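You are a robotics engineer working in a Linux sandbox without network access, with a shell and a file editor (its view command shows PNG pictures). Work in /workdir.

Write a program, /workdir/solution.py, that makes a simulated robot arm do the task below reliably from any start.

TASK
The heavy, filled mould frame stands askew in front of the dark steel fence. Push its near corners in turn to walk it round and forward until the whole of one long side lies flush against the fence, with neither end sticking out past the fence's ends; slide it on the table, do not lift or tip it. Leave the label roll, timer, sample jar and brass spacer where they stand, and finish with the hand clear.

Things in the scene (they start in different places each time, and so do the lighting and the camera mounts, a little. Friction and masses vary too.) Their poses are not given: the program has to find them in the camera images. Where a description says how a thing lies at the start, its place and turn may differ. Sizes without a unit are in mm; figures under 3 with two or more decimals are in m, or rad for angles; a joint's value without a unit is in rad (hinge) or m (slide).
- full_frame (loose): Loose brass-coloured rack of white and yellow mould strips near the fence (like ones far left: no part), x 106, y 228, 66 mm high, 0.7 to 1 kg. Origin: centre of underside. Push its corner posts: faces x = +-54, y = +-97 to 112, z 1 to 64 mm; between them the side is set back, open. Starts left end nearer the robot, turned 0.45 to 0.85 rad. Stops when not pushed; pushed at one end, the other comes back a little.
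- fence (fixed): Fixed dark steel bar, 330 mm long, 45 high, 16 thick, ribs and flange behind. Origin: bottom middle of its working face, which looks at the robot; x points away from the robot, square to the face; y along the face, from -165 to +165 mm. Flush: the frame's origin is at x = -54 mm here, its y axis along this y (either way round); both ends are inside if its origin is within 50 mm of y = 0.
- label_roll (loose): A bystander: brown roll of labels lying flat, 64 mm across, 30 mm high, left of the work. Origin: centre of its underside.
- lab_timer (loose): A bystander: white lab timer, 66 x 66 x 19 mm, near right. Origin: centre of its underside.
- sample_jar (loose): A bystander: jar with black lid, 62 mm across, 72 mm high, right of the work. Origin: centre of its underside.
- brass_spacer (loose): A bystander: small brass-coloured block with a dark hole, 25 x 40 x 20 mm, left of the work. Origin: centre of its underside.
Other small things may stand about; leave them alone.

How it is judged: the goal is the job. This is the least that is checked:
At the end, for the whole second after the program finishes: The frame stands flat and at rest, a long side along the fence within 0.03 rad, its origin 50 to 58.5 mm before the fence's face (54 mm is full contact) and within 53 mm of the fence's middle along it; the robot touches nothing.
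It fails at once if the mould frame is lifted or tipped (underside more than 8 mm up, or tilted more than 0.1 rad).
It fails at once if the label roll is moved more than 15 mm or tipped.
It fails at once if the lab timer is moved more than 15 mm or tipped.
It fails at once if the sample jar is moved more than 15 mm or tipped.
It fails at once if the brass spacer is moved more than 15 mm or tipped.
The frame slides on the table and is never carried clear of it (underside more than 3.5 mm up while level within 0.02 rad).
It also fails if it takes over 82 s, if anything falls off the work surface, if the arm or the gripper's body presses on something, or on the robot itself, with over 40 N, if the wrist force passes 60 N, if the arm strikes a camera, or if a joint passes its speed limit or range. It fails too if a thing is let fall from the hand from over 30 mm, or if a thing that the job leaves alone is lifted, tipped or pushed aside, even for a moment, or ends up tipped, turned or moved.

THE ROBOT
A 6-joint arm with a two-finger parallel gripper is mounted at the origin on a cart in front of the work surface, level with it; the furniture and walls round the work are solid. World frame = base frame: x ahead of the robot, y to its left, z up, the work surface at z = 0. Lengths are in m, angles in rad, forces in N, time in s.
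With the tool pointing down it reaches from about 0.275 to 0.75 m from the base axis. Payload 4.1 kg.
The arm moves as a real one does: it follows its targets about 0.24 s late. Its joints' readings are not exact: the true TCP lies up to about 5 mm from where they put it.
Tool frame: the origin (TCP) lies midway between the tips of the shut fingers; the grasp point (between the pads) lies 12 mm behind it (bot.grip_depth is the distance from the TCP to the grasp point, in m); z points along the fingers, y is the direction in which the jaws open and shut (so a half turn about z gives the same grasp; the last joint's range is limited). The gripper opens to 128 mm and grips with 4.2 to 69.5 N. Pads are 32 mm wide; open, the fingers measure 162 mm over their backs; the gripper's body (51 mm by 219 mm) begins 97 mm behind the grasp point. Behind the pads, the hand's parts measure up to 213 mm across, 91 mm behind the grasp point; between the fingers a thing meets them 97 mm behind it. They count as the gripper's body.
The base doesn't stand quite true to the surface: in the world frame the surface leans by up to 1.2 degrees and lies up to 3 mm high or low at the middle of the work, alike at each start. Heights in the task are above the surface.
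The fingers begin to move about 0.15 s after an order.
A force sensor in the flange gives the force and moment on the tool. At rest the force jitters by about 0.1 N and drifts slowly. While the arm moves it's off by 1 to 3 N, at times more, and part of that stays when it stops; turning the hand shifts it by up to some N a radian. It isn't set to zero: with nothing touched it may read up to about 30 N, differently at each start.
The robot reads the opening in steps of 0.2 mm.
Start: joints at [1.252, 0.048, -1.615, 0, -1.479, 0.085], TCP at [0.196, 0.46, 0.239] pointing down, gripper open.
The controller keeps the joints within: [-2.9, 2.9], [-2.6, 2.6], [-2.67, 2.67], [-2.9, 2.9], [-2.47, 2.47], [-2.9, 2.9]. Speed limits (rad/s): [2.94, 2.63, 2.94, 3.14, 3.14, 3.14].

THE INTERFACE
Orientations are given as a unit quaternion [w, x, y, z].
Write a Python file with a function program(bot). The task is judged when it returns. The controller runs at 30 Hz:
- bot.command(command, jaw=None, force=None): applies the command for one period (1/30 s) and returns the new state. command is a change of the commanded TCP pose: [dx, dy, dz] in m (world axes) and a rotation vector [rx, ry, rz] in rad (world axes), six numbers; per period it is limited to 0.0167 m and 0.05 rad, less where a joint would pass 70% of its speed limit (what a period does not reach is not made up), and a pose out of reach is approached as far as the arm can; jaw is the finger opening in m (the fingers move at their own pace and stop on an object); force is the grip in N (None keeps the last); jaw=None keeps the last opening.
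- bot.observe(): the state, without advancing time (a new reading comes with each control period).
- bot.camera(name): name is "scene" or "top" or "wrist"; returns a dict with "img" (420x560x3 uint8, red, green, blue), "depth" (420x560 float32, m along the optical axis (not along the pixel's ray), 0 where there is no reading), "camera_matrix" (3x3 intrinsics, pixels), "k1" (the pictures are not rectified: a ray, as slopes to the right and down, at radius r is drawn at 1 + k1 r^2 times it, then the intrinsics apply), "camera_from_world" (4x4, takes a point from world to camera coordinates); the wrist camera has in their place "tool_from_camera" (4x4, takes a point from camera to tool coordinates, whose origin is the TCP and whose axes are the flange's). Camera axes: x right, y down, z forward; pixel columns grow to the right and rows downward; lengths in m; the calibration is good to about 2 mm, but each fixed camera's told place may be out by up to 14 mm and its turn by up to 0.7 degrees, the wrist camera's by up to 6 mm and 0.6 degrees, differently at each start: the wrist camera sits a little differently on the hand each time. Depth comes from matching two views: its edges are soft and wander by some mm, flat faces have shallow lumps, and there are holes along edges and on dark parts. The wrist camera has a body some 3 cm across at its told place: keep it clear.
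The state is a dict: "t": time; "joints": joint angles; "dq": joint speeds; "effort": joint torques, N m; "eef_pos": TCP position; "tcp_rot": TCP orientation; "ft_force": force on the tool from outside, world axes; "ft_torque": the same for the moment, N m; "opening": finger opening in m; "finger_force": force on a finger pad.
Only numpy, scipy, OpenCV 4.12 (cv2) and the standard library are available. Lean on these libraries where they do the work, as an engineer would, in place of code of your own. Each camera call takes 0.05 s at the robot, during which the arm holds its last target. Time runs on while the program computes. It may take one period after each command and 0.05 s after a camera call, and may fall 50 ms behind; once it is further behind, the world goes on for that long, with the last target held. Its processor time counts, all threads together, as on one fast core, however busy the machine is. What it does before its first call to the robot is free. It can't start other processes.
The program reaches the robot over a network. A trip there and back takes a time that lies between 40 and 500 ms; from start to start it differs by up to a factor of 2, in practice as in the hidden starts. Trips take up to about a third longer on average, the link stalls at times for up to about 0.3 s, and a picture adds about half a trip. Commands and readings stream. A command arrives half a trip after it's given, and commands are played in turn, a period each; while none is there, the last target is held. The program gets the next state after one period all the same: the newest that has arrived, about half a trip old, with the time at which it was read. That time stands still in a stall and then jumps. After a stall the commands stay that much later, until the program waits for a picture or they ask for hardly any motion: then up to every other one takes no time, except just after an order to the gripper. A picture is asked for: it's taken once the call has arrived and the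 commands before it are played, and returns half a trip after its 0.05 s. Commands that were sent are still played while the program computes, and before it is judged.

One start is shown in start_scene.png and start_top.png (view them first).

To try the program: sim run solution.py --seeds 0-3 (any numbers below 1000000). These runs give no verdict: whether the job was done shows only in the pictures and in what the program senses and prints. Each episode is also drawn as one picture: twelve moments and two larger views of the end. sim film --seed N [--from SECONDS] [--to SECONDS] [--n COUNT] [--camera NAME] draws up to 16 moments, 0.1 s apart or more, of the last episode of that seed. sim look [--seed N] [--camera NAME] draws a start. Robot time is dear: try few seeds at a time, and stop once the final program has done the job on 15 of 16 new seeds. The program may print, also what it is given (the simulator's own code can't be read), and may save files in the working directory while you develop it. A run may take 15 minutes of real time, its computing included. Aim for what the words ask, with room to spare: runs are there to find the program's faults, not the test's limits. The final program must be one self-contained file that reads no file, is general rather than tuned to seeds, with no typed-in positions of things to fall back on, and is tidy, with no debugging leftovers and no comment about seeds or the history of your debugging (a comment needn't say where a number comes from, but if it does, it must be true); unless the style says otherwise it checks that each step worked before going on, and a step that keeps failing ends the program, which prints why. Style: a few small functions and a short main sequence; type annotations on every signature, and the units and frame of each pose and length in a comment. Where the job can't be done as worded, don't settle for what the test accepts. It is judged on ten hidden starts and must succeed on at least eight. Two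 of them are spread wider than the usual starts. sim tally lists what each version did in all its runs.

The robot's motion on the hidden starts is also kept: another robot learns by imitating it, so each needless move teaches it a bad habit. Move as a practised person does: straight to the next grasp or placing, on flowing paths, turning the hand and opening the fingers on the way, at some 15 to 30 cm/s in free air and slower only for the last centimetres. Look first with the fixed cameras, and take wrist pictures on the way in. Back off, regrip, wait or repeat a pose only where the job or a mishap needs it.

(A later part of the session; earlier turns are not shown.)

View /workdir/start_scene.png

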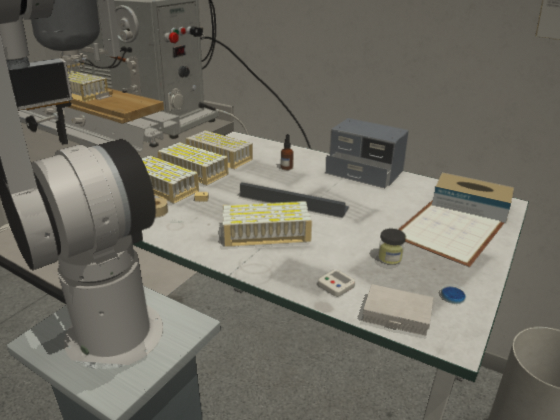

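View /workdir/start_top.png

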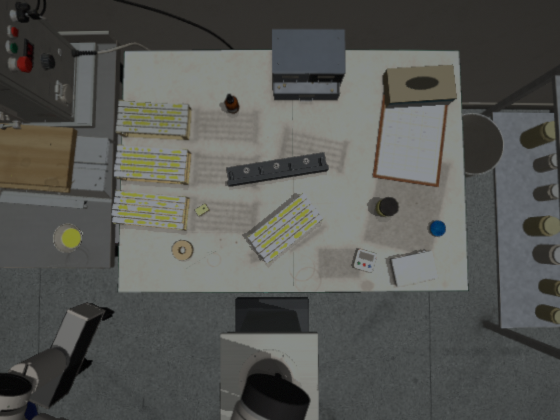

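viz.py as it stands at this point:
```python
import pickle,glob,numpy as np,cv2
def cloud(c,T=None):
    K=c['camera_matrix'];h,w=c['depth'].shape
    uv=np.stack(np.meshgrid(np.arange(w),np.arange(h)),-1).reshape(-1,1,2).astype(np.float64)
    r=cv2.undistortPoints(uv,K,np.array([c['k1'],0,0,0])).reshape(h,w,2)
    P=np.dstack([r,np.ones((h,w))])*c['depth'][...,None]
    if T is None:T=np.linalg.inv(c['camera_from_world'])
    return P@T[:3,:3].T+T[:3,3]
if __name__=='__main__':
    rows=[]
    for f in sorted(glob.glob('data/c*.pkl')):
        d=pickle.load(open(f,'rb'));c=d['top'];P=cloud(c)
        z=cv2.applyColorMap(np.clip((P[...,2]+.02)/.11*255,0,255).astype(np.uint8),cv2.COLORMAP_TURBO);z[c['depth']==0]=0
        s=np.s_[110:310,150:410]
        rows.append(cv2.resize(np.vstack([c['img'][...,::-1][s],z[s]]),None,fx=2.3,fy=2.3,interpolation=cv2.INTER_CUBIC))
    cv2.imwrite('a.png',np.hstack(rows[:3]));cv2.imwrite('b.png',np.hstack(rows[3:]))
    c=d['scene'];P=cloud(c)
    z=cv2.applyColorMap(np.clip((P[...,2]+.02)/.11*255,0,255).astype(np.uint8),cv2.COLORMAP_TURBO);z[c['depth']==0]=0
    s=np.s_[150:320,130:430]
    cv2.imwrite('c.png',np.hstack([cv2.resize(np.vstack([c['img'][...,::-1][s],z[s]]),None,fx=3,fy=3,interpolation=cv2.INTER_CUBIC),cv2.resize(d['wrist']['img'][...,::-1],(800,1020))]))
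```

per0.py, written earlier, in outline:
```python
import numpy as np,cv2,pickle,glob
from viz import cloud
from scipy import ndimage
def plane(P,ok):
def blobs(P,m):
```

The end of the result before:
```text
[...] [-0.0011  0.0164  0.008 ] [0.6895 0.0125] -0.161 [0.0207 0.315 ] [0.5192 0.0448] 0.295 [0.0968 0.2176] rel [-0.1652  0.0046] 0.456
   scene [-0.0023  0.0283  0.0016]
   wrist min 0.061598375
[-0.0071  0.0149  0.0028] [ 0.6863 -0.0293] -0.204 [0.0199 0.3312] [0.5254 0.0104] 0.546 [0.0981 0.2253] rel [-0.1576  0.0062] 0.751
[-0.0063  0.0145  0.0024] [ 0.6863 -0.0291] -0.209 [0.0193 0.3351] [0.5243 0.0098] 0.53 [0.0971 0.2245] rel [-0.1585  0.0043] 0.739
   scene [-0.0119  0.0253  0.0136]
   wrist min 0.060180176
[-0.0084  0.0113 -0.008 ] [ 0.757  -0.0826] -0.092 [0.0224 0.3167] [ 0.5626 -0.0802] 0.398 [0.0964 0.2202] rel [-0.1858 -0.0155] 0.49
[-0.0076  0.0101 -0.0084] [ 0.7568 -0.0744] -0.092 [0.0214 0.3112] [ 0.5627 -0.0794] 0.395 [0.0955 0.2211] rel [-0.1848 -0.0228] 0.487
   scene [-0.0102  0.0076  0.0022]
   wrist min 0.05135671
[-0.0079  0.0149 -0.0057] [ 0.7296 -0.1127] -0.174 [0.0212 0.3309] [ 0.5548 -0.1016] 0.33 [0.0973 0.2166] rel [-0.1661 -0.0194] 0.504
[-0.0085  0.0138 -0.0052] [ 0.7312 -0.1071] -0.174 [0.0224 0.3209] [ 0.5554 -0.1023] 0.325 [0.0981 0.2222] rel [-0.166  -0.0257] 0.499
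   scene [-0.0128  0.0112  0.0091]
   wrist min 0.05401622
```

```bash
cd /workdir; cat > lib0.py <<'E'
import numpy as np, pickle
from scipy.spatial.transform import Rotation as Rot
def rot(q): return Rot.from_quat([q[1],q[2],q[3],q[0]])
def down(yaw,tilt=0): return Rot.from_euler('z',yaw)*Rot.from_euler('y',-tilt)*Rot.from_euler('x',np.pi)
class Arm:
    def __init__(s,bot):
        s.bot=bot;s.s=bot.observe();s.p=s.s['eef_pos'].copy();s.R=rot(s.s['tcp_rot']);s.log=[];s.pics=[]
    def step(s,p,R,**k):
        s.s=s.bot.command(np.r_[p-s.p,(R*s.R.inv()).as_rotvec()],**k);s.p=np.array(p);s.R=R
        s.log.append(np.r_[s.s['t'],s.p,s.s['eef_pos'],s.s['ft_force'],s.s['ft_torque'],s.s['opening']])
    def move(s,p,R=None,v=.2,**k):
        p=np.array(p,float);R=R or s.R;p0,R0=s.p,s.R;w=(R*R0.inv()).as_rotvec()
        n=int(max(np.linalg.norm(p-p0)/v,np.linalg.norm(w)/.7,.2)*30)+1
        for i in range(1,n+1):
            u=i/n;u=u*u*(3-2*u);s.step(p0+u*(p-p0),Rot.from_rotvec(u*w)*R0,**k)
    def hold(s,n):
        for i in range(n): s.step(s.p,s.R)
    def snap(s,*names):
        d={n:s.bot.camera(n) for n in names};s.hold(1);d['s']=s.s;d['p']=s.p;d['R']=s.R.as_matrix();d['i']=len(s.log);s.pics.append(d);return d
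E
cat > mk.sh <<'E'
#!/bin/bash
( cat lib0.py; sed '/^if __name__/,$d' viz.py; sed -e '/^if __name__/,$d' -e '/from viz/d' per0.py; cat $1 ) > exp.py
E
chmod +x mk.sh
cat > e1.py <<'E'
def program(bot):
    c=bot.camera('top');pl,fe,fr=top(c);a=Arm(bot)
    th=fr[1];n=np.array([np.cos(th),np.sin(th)]);t=np.array([-n[1],n[0]])
    p=fr[0]-n*.115+t*.104
    a.move([*p,.13],down(th),jaw=0.0);a.hold(20);a.snap('wrist','scene','top')
    a.move([*p,.03]);a.hold(20);a.snap('wrist','scene','top')
    a.move([*p,.03],down(th-np.pi/2));a.hold(20);a.snap('wrist','scene','top')
    pickle.dump((a.pics,np.array(a.log),c),open('data/e1.pkl','wb'))
E
./mk.sh e1.py; sim run exp.py --seeds 1
python3 - <<'E'
import pickle,cv2,numpy as np
pics,log,c=pickle.load(open('/workdir/data/e1.pkl','rb'))
cols=[]
for d in pics:
    w=d['wrist'];z=cv2.applyColorMap(np.clip((w['depth']-.1)/.28*255,0,255).astype(np.uint8),cv2.COLORMAP_TURBO);z[w['depth']==0]=0
    cols.append(np.vstack([w['img'][...,::-1],z,cv2.resize(d['scene']['img'][70:280,100:380,::-1],None,fx=2,fy=2,interpolation=cv2.INTER_CUBIC)]))
    print(d['p'],d['s']['eef_pos'],d['s']['opening'],d['s']['joints'])
cv2.imwrite('/workdir/a.png',np.hstack(cols))
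E
```

View /workdir/a.png

```text
seed 1: ran (9.93 s)
  peaks (forces smoothed over 0.04 s; joint_speed as a share of its limit): {'wrist_N': 1.46, 'joint_speed': 0.32}
seed 1 drawn, picture: /workdir/pics/film_7_1.png
1 run
[ 0.32586387 -0.00346621  0.13      ] [ 0.32593382 -0.00337928  0.13002563] 0.000454 [ 1.20049606e-01 -4.04625799e-01 -2.23474852e+00  7.97709233e-05
 -1.31127635e+00 -7.06137678e-01]
[ 0.32586387 -0.00346621  0.03      ] [ 0.32604141 -0.00346207  0.03009513] 0.000454 [ 1.19943060e-01 -2.64919095e-01 -2.35712567e+00 -8.65389777e-05
 -1.04903285e+00 -7.06135069e-01]
[ 0.32586387 -0.00346621  0.03      ] [ 0.32588308 -0.00351527  0.02994734] 0.000454 [ 1.19851980e-01 -2.64614461e-01 -2.35724513e+00 -9.93940944e-05
 -1.04902317e+00  8.64679792e-01]
```

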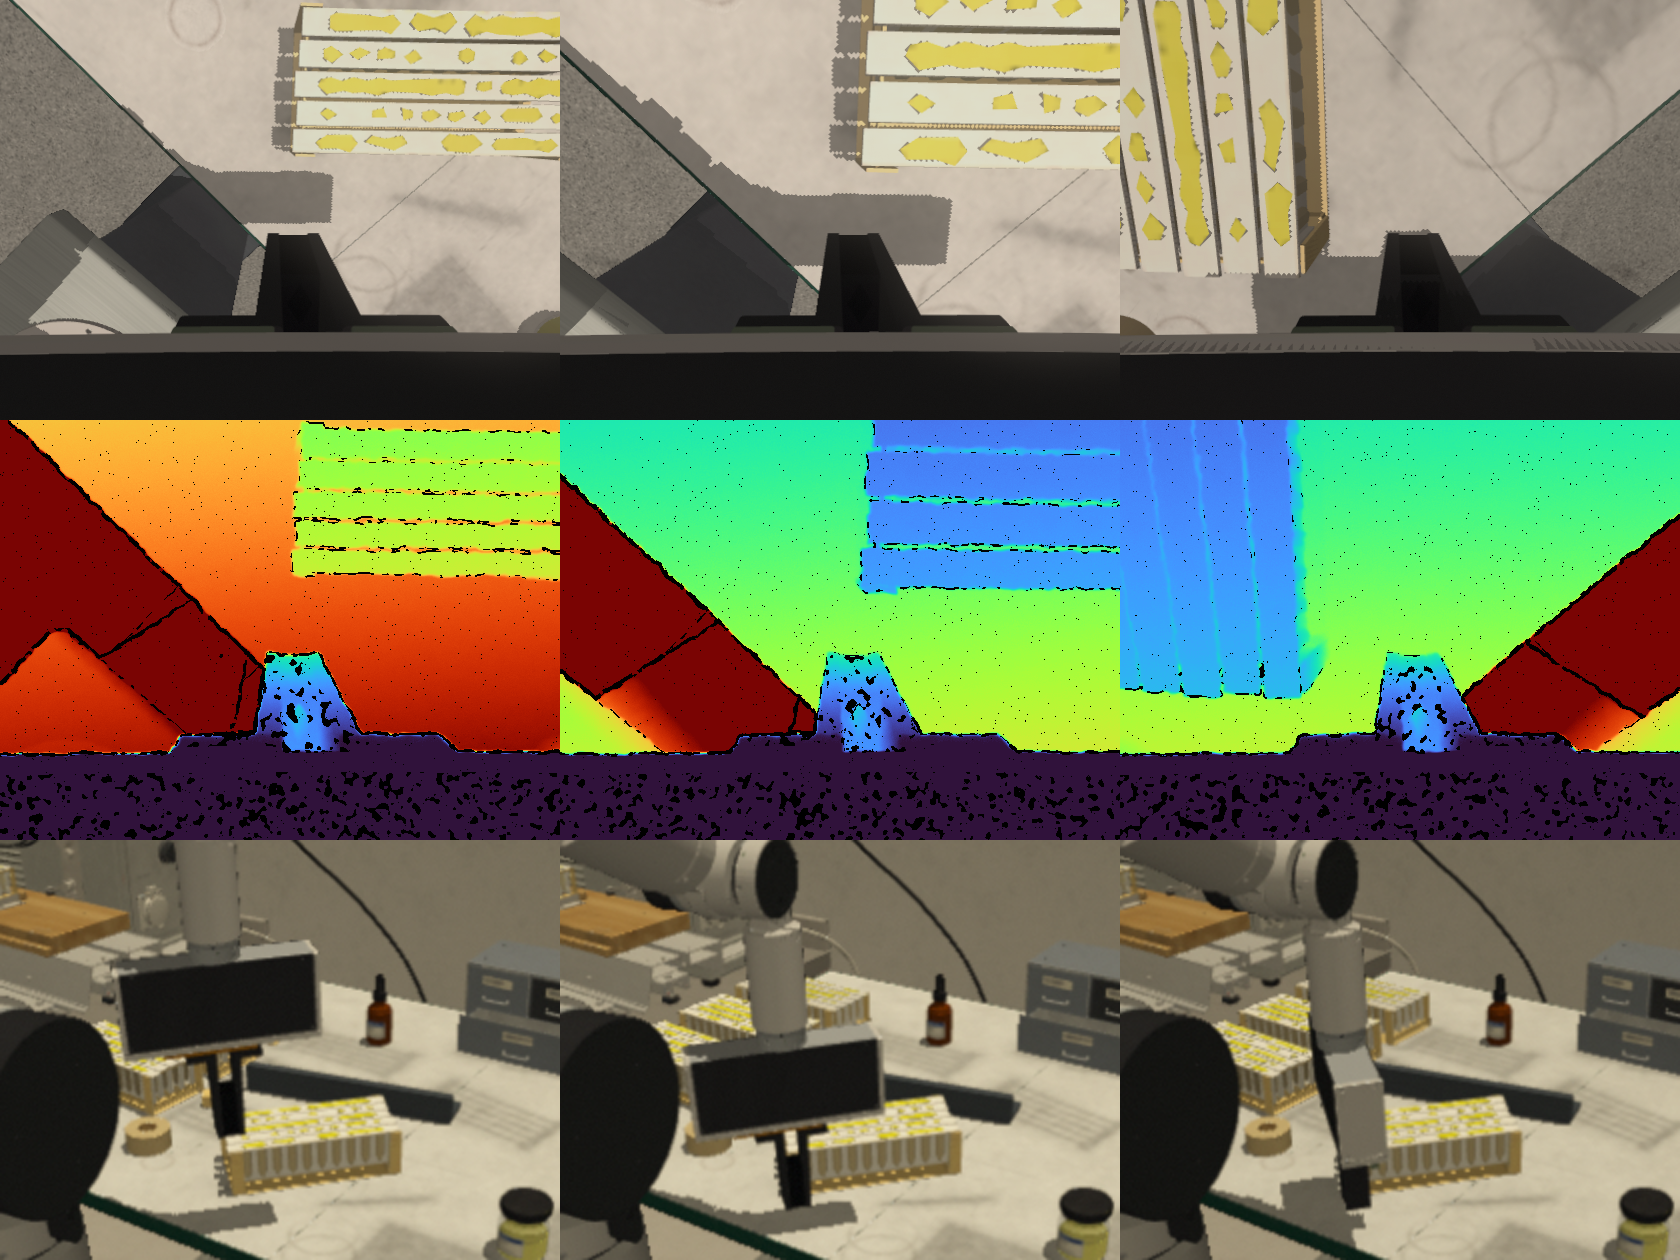

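```bash
cd /workdir; cat > an1.py <<'E'
import pickle,cv2,numpy as np
from viz import cloud
from lib0 import *
from per0 import *
np.set_printoptions(precision=4,suppress=True,linewidth=150)
pics,log,c=pickle.load(open('/workdir/data/e1.pkl','rb'))
d=pics[1];w=d['wrist'];P=cloud(w,w['tool_from_camera'])[w['depth']>0]*1000
F=P[(abs(P[:,0])<35)&(abs(P[:,1])<50)&(P[:,2]<8)]
for z in range(4,-110,-6):
    Q=F[(F[:,2]<=z)&(F[:,2]>z-6)]
    if len(Q)>5: print(z,len(Q),np.percentile(Q[:,1],[1,50,99]).round(1),np.percentile(Q[:,0],[10,50,90]).round(1))
print(top(c))
ims=[]
for d in pics:
    w=d['wrist'];T=np.eye(4);T[:3,:3]=rot(d['s']['tcp_rot']).as_matrix();T[:3,3]=d['s']['eef_pos']
    P=cloud(w,T@w['tool_from_camera']);ok=w['depth']>0;pl=plane(P,ok);print(pl)
    h=P[...,2]-P[...,:2]@pl[:2]-pl[2]
    m=ok&(h>.055)&(h<.075);print(np.percentile(h[m],[10,50,90]))
    a=.56;Q=(P[m][:,:2]-[.53,-.05])@np.array([[np.cos(a),-np.sin(a)],[np.sin(a),np.cos(a)]])
    im=np.zeros((800,600,3),np.uint8)
    ij=(400-Q[:,1]*2500).astype(int),(300+Q[:,0]*2500).astype(int);k=(ij[0]>=0)&(ij[0]<800)&(ij[1]>=0)&(ij[1]<600)
    im[ij[0][k],ij[1][k]]=w['img'][m][k][:,::-1];ims.append(cv2.dilate(im,np.ones((2,2))))
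cv2.imwrite('a.png',np.hstack(ims))
print(log[::10][:,[0,1,4,7,8,9]])
E
python3 an1.py
```

View /workdir/a.png

```text
4 48 [-25.6   3.5  35.9] [-16.1   9.1  11.6]
-2 85 [-25.2   2.9  33.4] [-8.2 11.5 12.9]
-8 145 [-24.8  -8.3  23.5] [ 7.7 11.8 13. ]
-14 214 [-19.4  -3.5  18.2] [10.8 11.6 12.6]
-20 232 [-20.9  -3.   16.4] [10.5 11.4 12.4]
-26 230 [-21.   -3.9  18.8] [10.5 11.3 12.4]
-32 298 [-20.7  -3.   19.8] [-10.3  11.1  12.4]
-38 334 [-21.3  -2.7  18. ] [-10.5  11.4  12.7]
-44 423 [-22.4  -2.7  18.8] [-10.4  11.6  12.6]
-50 553 [-21.   -3.   14.9] [-10.9  11.5  12.5]
-56 1546 [-19.9  -1.   12.7] [-13.8   1.8  12. ]
-62 405 [-22.3   5.5  16.5] [-10.7  11.5  12.6]
-68 388 [-39.4   5.6  29.2] [-3.8 12.1 12.8]
-74 419 [-38.5   5.7  22.6] [-0.5 12.4 13.1]
-80 415 [-22.6   6.1  38.8] [ 3.9 12.4 13.1]
-86 487 [-38.4   6.   46.3] [ 8.1 12.5 13.2]
-92 317 [-47.7   6.   42.8] [10.5 13.1 14.6]
-98 810 [-46.    6.3  41.9] [14.8 16.8 17.4]
-104 2114 [-44.3   7.9  37.8] [16.5 17.1 17.6]
(array([-0.0066,  0.0221,  0.0031]), (array([0.6579, 0.0587]), np.float64(0.20748666736441904), array([0.0188, 0.33  ])), (array([0.4803, 0.0106]), np.float64(0.8261123113248284), array([0.0957, 0.2182])))
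[-0.0157  0.0131  0.0049]
[0.0637 0.0661 0.0672]
[-0.0169  0.013   0.0049]
[0.0645 0.066  0.0671]
[-0.0088  0.0176  0.0035]
[0.0632 0.0658 0.0669]
[[ 0.1333  0.1965  0.1964  0.9507 -7.6884 -3.3616]
 [ 0.4667  0.2042  0.1974  1.1358 -6.1278 -2.4286]
 [ 0.8     0.2218  0.2073  0.5682 -7.376  -3.1628]
 [ 1.1333  0.2455  0.2262 -0.0855 -6.6849 -3.0942]
 [ 1.4667  0.2716  0.2507  1.4892 -6.6028 -4.2445]
 [ 1.8     0.2961  0.2768 -0.6197 -6.6879 -2.3241]
 [ 2.1333  0.3153  0.3002 -1.4172 -6.1934 -3.8651]
 [ 2.4667  0.3252  0.3171 -0.1129 -8.9624 -3.3654]
 [ 2.8     0.3259  0.3242 -0.4009 -7.479  -3.4014]
 [ 3.1333  0.3259  0.3258 -1.0017 -7.4298 -2.6019]
 [ 3.8417  0.3259  0.3265 -0.8866 -7.1908 -2.9246]
 [ 4.175   0.3259  0.3285  0.2934 -8.0722 -2.6016]
 [ 4.5083  0.3259  0.3233 -0.1541 -8.3664 -4.0409]
 [ 4.8417  0.3259  0.3272  0.054  -7.8437 -2.6224]
 [ 5.55    0.3259  0.326   0.2135 -7.6805 -2.5788]
 [ 5.8833  0.3259  0.3259 -1.1445 -7.5447 -3.4645]
 [ 6.2167  0.3259  0.3259 -1.8993 -7.4369 -2.2133]
 [ 6.55    0.3259  0.3259 -2.6329 -6.3709 -2.8164]
 [ 6.8833  0.3259  0.3259 -3.8753 -6.9049 -3.5999]
 [ 7.2167  0.3259  0.3259 -4.8708 -5.7759 -3.2547]
 [ 7.55    0.3259  0.3259 -5.8506 -5.7658 -3.2042]
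 [ 7.8833  0.3259  0.3259 -5.1811 -5.4122 -2.8064]
 [ 8.5833  0.3259  0.3259 -5.2081 -5.3677 -2.4494]]
```

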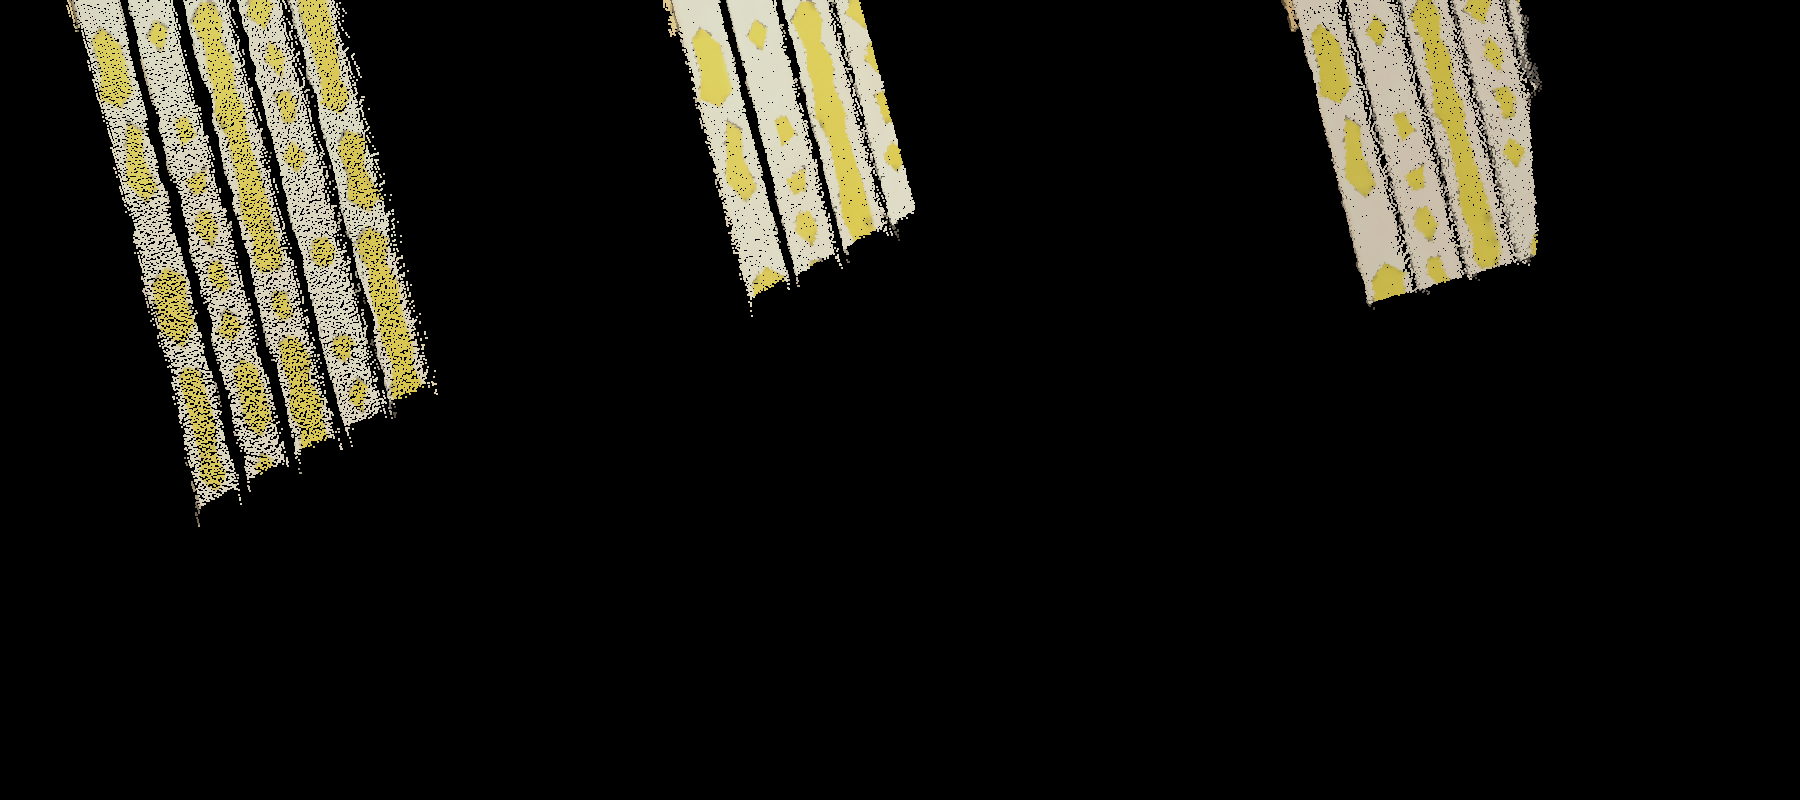

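```bash
cd /workdir; cat > per1.py <<'E'
from scipy.optimize import least_squares
def axes(a): return np.array([[np.cos(a),-np.sin(a)],[np.sin(a),np.cos(a)]])
def wview(d):
    w=d['wrist'];T=np.eye(4);T[:3,:3]=rot(d['s']['tcp_rot']).as_matrix();T[:3,3]=d['s']['eef_pos']
    Pt=cloud(w,w['tool_from_camera']);ok=w['depth']>0
    hand=ok&(Pt[...,0]<.024)&(Pt[...,2]<.003)&(abs(Pt[...,1])<.03)|ok&(Pt[...,2]<-.085)
    P=Pt@T[:3,:3].T+T[:3,3];pl=plane(P,ok&~hand)
    return P,P[...,2]-P[...,:2]@pl[:2]-pl[2],ok,hand,pl
def fitframe(d,g):
    P,h,ok,hand,pl=wview(d)
    L=(P[...,:2]-g[:2])@axes(g[2])
    m=(ok&~hand&(abs(h-.066)<.005)&(abs(L[...,0])<.1)&(abs(L[...,1])<.16)).astype(np.uint8)
    m2=cv2.morphologyEx(m,cv2.MORPH_CLOSE,np.ones((15,15)))
    cs,_=cv2.findContours(m2,cv2.RETR_EXTERNAL,cv2.CHAIN_APPROX_NONE);c=max(cs,key=cv2.contourArea)[:,0]
    bad=cv2.dilate(hand.astype(np.uint8),np.ones((17,17)))>0;bad[:8]=bad[-8:]=True;bad[:,:8]=bad[:,-8:]=True
    c=c[(m[c[:,1],c[:,0]]>0)&~bad[c[:,1],c[:,0]]];E=P[c[:,1],c[:,0],:2]
    def res(q): return (abs((E-q[:2])@axes(q[2]))-[.0505,.113]).max(1)
    q=g
    for s in(.01,.001): q=least_squares(lambda q:np.r_[res(q),.01*(q-g)*[1,1,.1]],q,loss='soft_l1',f_scale=s).x
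    return q,E,pl
E
cat > mk.sh <<'E'
#!/bin/bash
( cat lib0.py; sed '/^if __name__/,$d' viz.py; sed -e '/^if __name__/,$d' -e '/from viz/d' per0.py; cat per1.py $1 ) > exp.py
E
cat > e2.py <<'E'
np.set_printoptions(precision=4,suppress=True,linewidth=150)
TI=.06
def program(bot):
    c=bot.camera('top');pl,fe,fr=top(c);a=Arm(bot)
    q=np.r_[fr[0],fr[1]]
    def at(q,x,y,h): p=q[:2]+axes(q[2])@[x,y];return np.r_[p,p@pl[:2]+pl[2]+h]
    a.move(at(q,-.06,.06,.17),down(q[2],TI),jaw=0.0);a.hold(12);d=a.snap('wrist','top')
    q1,E,pl=fitframe(d,q);print(q,q1,pl);F=np.r_[fe[0]+q1[:2]-q[:2]-.008*axes(fe[1])[:,0],fe[1]];q=q1;print('fence',F)
    def look():
        nonlocal q
        a.hold(12);d=a.snap('wrist','top','scene');q,E,_=fitframe(d,q);d['q']=q
        print('t',round(a.s['t'],1),'rel',(q[:2]-F[:2])@axes(F[2]),round(q[2]-F[2],4),'tcp in frame',(a.s['eef_pos'][:2]-q[:2])@axes(q[2]),'f',a.s['ft_force'][:2]@axes(q[2])-f0@axes(q[2]))
    def gap(s): return -((q[:2]+axes(q[2])@[.054,s*.112]-F[:2])@axes(F[2]))[0]
    for s in(1,-1,1):
        if len(a.pics)==1: a.move(at(q,-.095,s*.104,.09),down(q[2],TI))
        a.move(at(q,-.095,s*.104,.025),down(q[2],TI));a.hold(12);f0=a.s['ft_force'][:2].copy();look()
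        a.move(at(q,-.072,s*.104,.025))
        while gap(s)>.016 and gap(-s)>-.01:
            dd=min(.04,gap(s)-.012);da=-s*dd/.19
            piv=q[:2]+axes(q[2])@[0,-s*.086];qn=np.r_[piv+axes(da)@(q[:2]-piv),q[2]+da]
            a.move(at(qn,-.070,s*.104,.025),down(qn[2],TI),v=.05);q=qn;look()
        n=np.r_[axes(q[2])[:,0],0]
        for i in range(240):
            a.step(a.p+n*.004/30,a.R)
            if (f0-a.s['ft_force'][:2])@n[:2]>12:break
        look()
        a.move(at(q,-.095,s*.104,.025));look()
    pickle.dump((a.pics,np.array(a.log),c,F),open('data/e2.pkl','wb'))
E
./mk.sh e2.py; sim run exp.py --seeds 1
```

```text
seed 1: stopped at 46.41 s: the program stopped with an error, or used up its computing time (46.41 s)
  peaks (forces smoothed over 0.04 s; joint_speed as a share of its limit): {'wrist_N': 22.78, 'joint_speed': 0.27}
  printed:
    Traceback (most recent call last):
      File "/workdir/exp.py", line 96, in program
        pickle.dump((a.pics,np.array(a.log),c,F),open('data/e2.pkl','wb'))
        ~~~~~~~~~~~^^^^^^^^^^^^^^^^^^^^^^^^^^^^^^^^^^^^^^^^^^^^^^^^^^^^^^^
    OSError: [Errno 27] File too large
    [0.4803 0.0106 0.8261] [ 0.4832 -0.0043  0.8053] [-0.0152  0.013   0.0049]
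    fence [0.6529 0.0422 0.2075]
    t 5.3 rel [-0.1757 -0.0083] 0.6018 tcp in frame [-0.0957  0.1025] f [-0.3513  0.4126]
    t 7.3 rel [-0.1623 -0.0034] 0.3786 tcp in frame [-0.0678  0.1056] f [-2.8431  1.1705]
    t 8.9 rel [-0.1465 -0.0007] 0.1674 tcp in frame [-0.0681  0.1059] f [-4.8034  1.3266]
    t 10.5 rel [-0.1302 -0.0013] -0.0407 tcp in frame [-0.0678  0.1059] f [-4.2324  0.8025]
    t 12.2 rel [-0.1149 -0.0053] -0.2525 tcp in frame [-0.068   0.1058] f [-6.188  -0.3389]
    t 13.4 rel [-0.1069 -0.0089] -0.3674 tcp in frame [-0.0679  0.1053] f [-5.6065  0.2449]
    t 14.5 rel [-0.1065 -0.0091] -0.3844 tcp in frame [-0.068   0.1045] f [-7.5179  2.7405]
    t 22.2 rel [-0.0979 -0.0198] -0.5239 tcp in frame [-0.0688  0.1025] f [-16.2065  -0.2138]
    t 23.3 rel [-0.099  -0.0193] -0.496 tcp in frame [-0.0909  0.1064] f [-4.4916 -0.0262]
    t 25.6 rel [-0.0977 -0.0164] -0.5035 tcp in frame [-0.094  -0.1078] f [0.0496 0.1504]
    t 27.5 rel [-0.0857 -0.0218] -0.2762 tcp in frame [-0.0668 -0.1031] f [-1.6624 -1.0352]
    t 29.1 rel [-0.0732 -0.0243] -0.0462 tcp in frame [-0.0666 -0.1028] f [-0.2899 -0.261 ]
    t 30.1 rel [-0.0708 -0.0248] 0.0188 tcp in frame [-0.0669 -0.1034] f [-1.0193 -2.1046]
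    t 35.0 rel [-0.0653 -0.0225] 0.0883 tcp in frame [-0.0665 -0.1015] f [-17.1905  -1.8451]
    t 36.0 rel [-0.0676 -0.0202] 0.0629 tcp in frame [-0.0903 -0.1085] f [ 0.8259 -1.8966]
    t 38.3 rel [-0.0637 -0.022 ] 0.0827 tcp in frame [-0.0967  0.1079] f [-0.0177  0.255 ]
    t 39.6 rel [-0.0623 -0.0234] 0.0487 tcp in frame [-0.0679  0.1057] f [-3.293   1.3037]
    t 45.4 rel [-0.0548 -0.0277] -0.0496 tcp in frame [-0.0686  0.1042] f [-16.9681   0.3565]
    t 46.4 rel [-0.057  -0.0267] -0.0269 tcp in frame [-0.0907  0.1051] f [-0.8063 -0.1074]
seed 1 drawn, picture: /workdir/pics/film_8_1.png
1 run
```

View /workdir/pics/film_8_1.png

```bash
cd /workdir; ls -la data; sim film --seed 1 --from 14 --to 24 --n 6 --camera wrist
```

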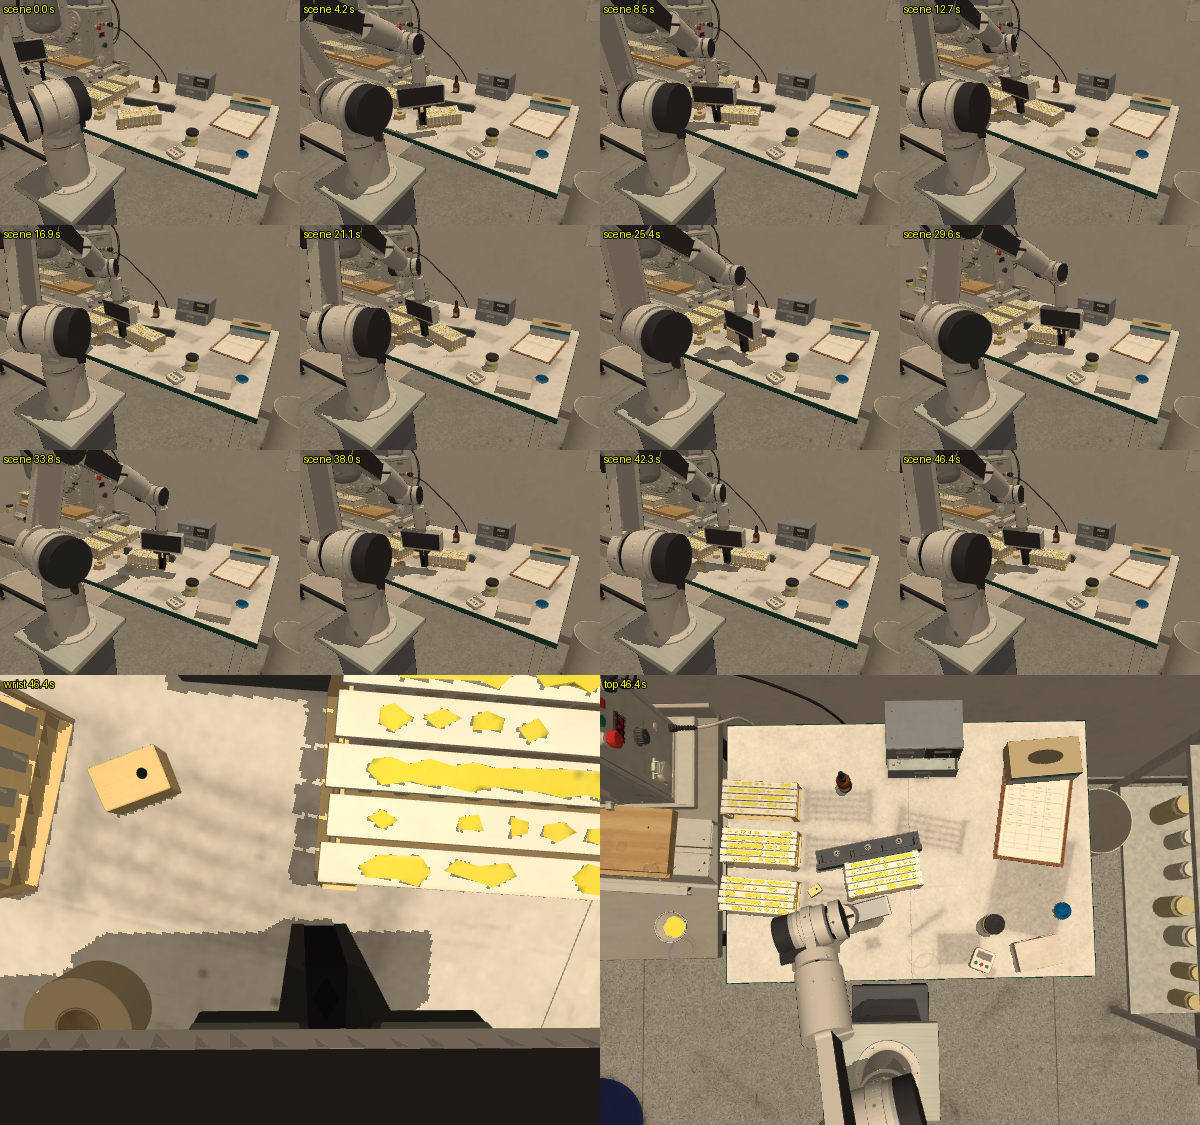

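```text
total 120272
drwxr-xr-x 2 agent agent     4096 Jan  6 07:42 .
drwxr-xr-x 4 agent agent     4096 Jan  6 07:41 ..
-rw-r--r-- 1 agent agent  6587995 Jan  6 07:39 c1799221141608639793.pkl
-rw-r--r-- 1 agent agent  6587995 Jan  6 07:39 c1799221141697495258.pkl
-rw-r--r-- 1 agent agent  6587995 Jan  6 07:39 c1799221141736648285.pkl
-rw-r--r-- 1 agent agent  6587995 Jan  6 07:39 c1799221141747595965.pkl
-rw-r--r-- 1 agent agent  6587995 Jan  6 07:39 c1799221144507691530.pkl
-rw-r--r-- 1 agent agent  6587995 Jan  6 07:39 c1799221144595214145.pkl
-rw-r--r-- 1 agent agent 16495013 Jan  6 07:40 e1.pkl
-rw-r--r-- 1 agent agent 67108864 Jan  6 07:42 e2.pkl
picture: /workdir/pics/part_0_1.png
```

View /workdir/pics/part_0_1.png

```bash
cd /workdir; cat > rec.py <<'E'
import pickle,numpy as np,cv2
f=open('data/e2.pkl','rb')
class U(pickle._Unpickler): pass
u=U(f)
try: u.load()
except Exception as e: print(repr(e))
pics=[x for s in u.metastack+[u.stack] for x in s if isinstance(x,dict) and 'q' in x]
print(len(pics));pickle.dump(pics,open('data/e2b.pkl','wb'))
E
python3 rec.py; rm data/e2.pkl
cat > an2.py <<'E'
exec(open('exp.py').read().split('def program')[0])
pics=pickle.load(open('data/e2b.pkl','rb'))
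ims=[]
for i,d in enumerate(pics):
    q,E,pl=fitframe(d,d['q'])
    L=(E-q[:2])@axes(q[2]);near=L[(L[:,0]<-.045)&(abs(L[:,1])<.09)]
    P,h,ok,hand,pl=wview(d);m=ok&~hand&(abs(h-.066)<.006)&(abs(((P[...,:2]-q[:2])@axes(q[2])))<[.05,.11]).all(-1)
    tl=np.linalg.lstsq(np.c_[(P[m][:,:2]-q[:2])@axes(q[2]),np.ones(m.sum())],h[m],rcond=None)[0]
    print(i,round(d['s']['t'],1),q,pl,tl,'cmd-eef',(d['p']-d['s']['eef_pos'])*1000,(Rot.from_matrix(d['R'])*rot(d['s']['tcp_rot']).inv()).as_rotvec(),d['s']['ft_force'])
    if i in(6,7,8): ims.append(np.vstack([d['wrist']['img'],cv2.resize(d['top']['img'][140:290,170:370],(560,420),interpolation=cv2.INTER_CUBIC)])[...,::-1])
cv2.imwrite('a.png',np.hstack(ims))
E
python3 an2.py
```

View /workdir/a.png

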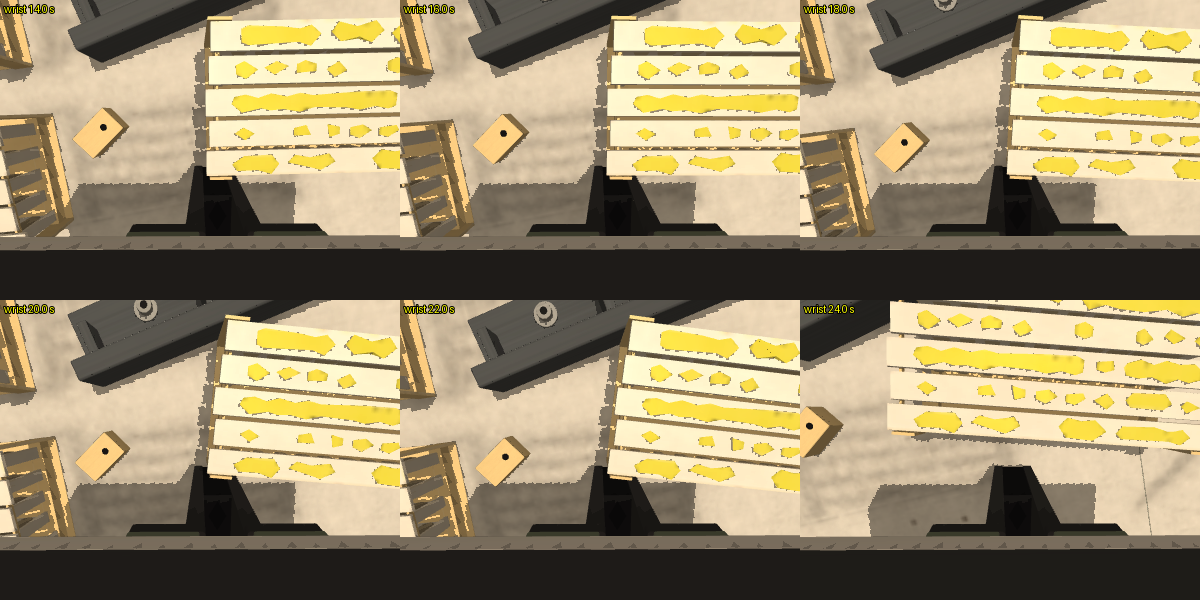

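```text
EOFError()
12
0 5.3 [ 0.4827 -0.0021  0.8093] [-0.0152  0.013   0.0049] [-0.0053 -0.0004  0.0659] cmd-eef [-0.143   0.0011 -0.0909] [0.     0.0003 0.    ] [-0.356  -8.1823 -2.3809]
1 7.3 [0.4948 0.0055 0.5861] [-0.0144  0.0125  0.0055] [ 0.0006 -0.0006  0.066 ] cmd-eef [0.0771 0.1207 0.0564] [ 0.     -0.0001  0.0002] [-2.8309 -8.8101 -4.3682]
2 8.9 [0.5097 0.0113 0.3748] [-0.0148  0.013   0.0059] [ 0.001  -0.0006  0.0661] cmd-eef [-0.0224  0.0478 -0.04  ] [-0.0001  0.0002  0.0001] [-4.7705 -8.737  -2.7737]
3 10.5 [0.5257 0.0141 0.1668] [-0.0137  0.0141  0.0056] [ 0.0006 -0.0014  0.0661] cmd-eef [-0.2139 -0.0234 -0.0843] [-0.0001  0.0006 -0.0001] [-4.1218 -8.1242 -2.6491]
4 12.2 [ 0.5416  0.0133 -0.045 ] [-0.0138  0.0147  0.0058] [ 0.0009 -0.0015  0.0661] cmd-eef [-0.0365  0.054  -0.0929] [ 0.0001  0.0001 -0.    ] [-6.012  -8.273  -2.8868]
5 13.4 [ 0.5502  0.0115 -0.1599] [-0.012   0.0156  0.0058] [ 0.0012 -0.0019  0.0661] cmd-eef [-0.1773  0.0827 -0.3892] [ 0.      0.0007 -0.0001] [-5.3109 -7.0783 -4.2049]
6 14.5 [ 0.5506  0.0113 -0.177 ] [-0.0135  0.0154  0.0057] [ 0.0011 -0.002   0.0661] cmd-eef [ 0.0061 -0.0554  0.0624] [ 0.     -0.     -0.0001] [-6.733  -4.1917 -3.2206]
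7 22.2 [ 0.5612  0.0026 -0.3164] [-0.0137  0.0156  0.0059] [ 0.0016 -0.0022  0.0661] cmd-eef [ 1.8244 -0.2318  0.2698] [ 0.0001 -0.004   0.0005] [-15.2836  -3.3735   3.1905]
8 23.3 [ 0.56    0.0029 -0.2885] [-0.0181  0.0142  0.0057] [ 0.0012 -0.0027  0.0662] cmd-eef [0.1148 0.3013 0.7298] [ 0.0005 -0.0013  0.0004] [-4.1284 -6.9599 -3.1677]
9 25.6 [ 0.5607  0.006  -0.296 ] [-0.0132  0.0174  0.0056] [-0.0053  0.      0.066 ] cmd-eef [ 0.0105 -0.0178  0.1371] [ 0.0001 -0.0002 -0.    ] [-4.3046 -6.2124 -3.6478]
10 27.5 [ 0.5735  0.0032 -0.0688] [-0.0132  0.0178  0.0063] [ 0.0006 -0.0001  0.066 ] cmd-eef [ 0.009  -0.0896 -0.0421] [ 0.0001  0.     -0.    ] [-6.1254 -7.2602 -4.3053]
11 29.1 [0.5863 0.0033 0.1613] [-0.0131  0.0175  0.0068] [ 0.0002 -0.0001  0.066 ] cmd-eef [-0.1057 -0.0935 -0.1753] [0.0001 0.0003 0.    ] [-4.6401 -6.6459 -3.124 ]
```

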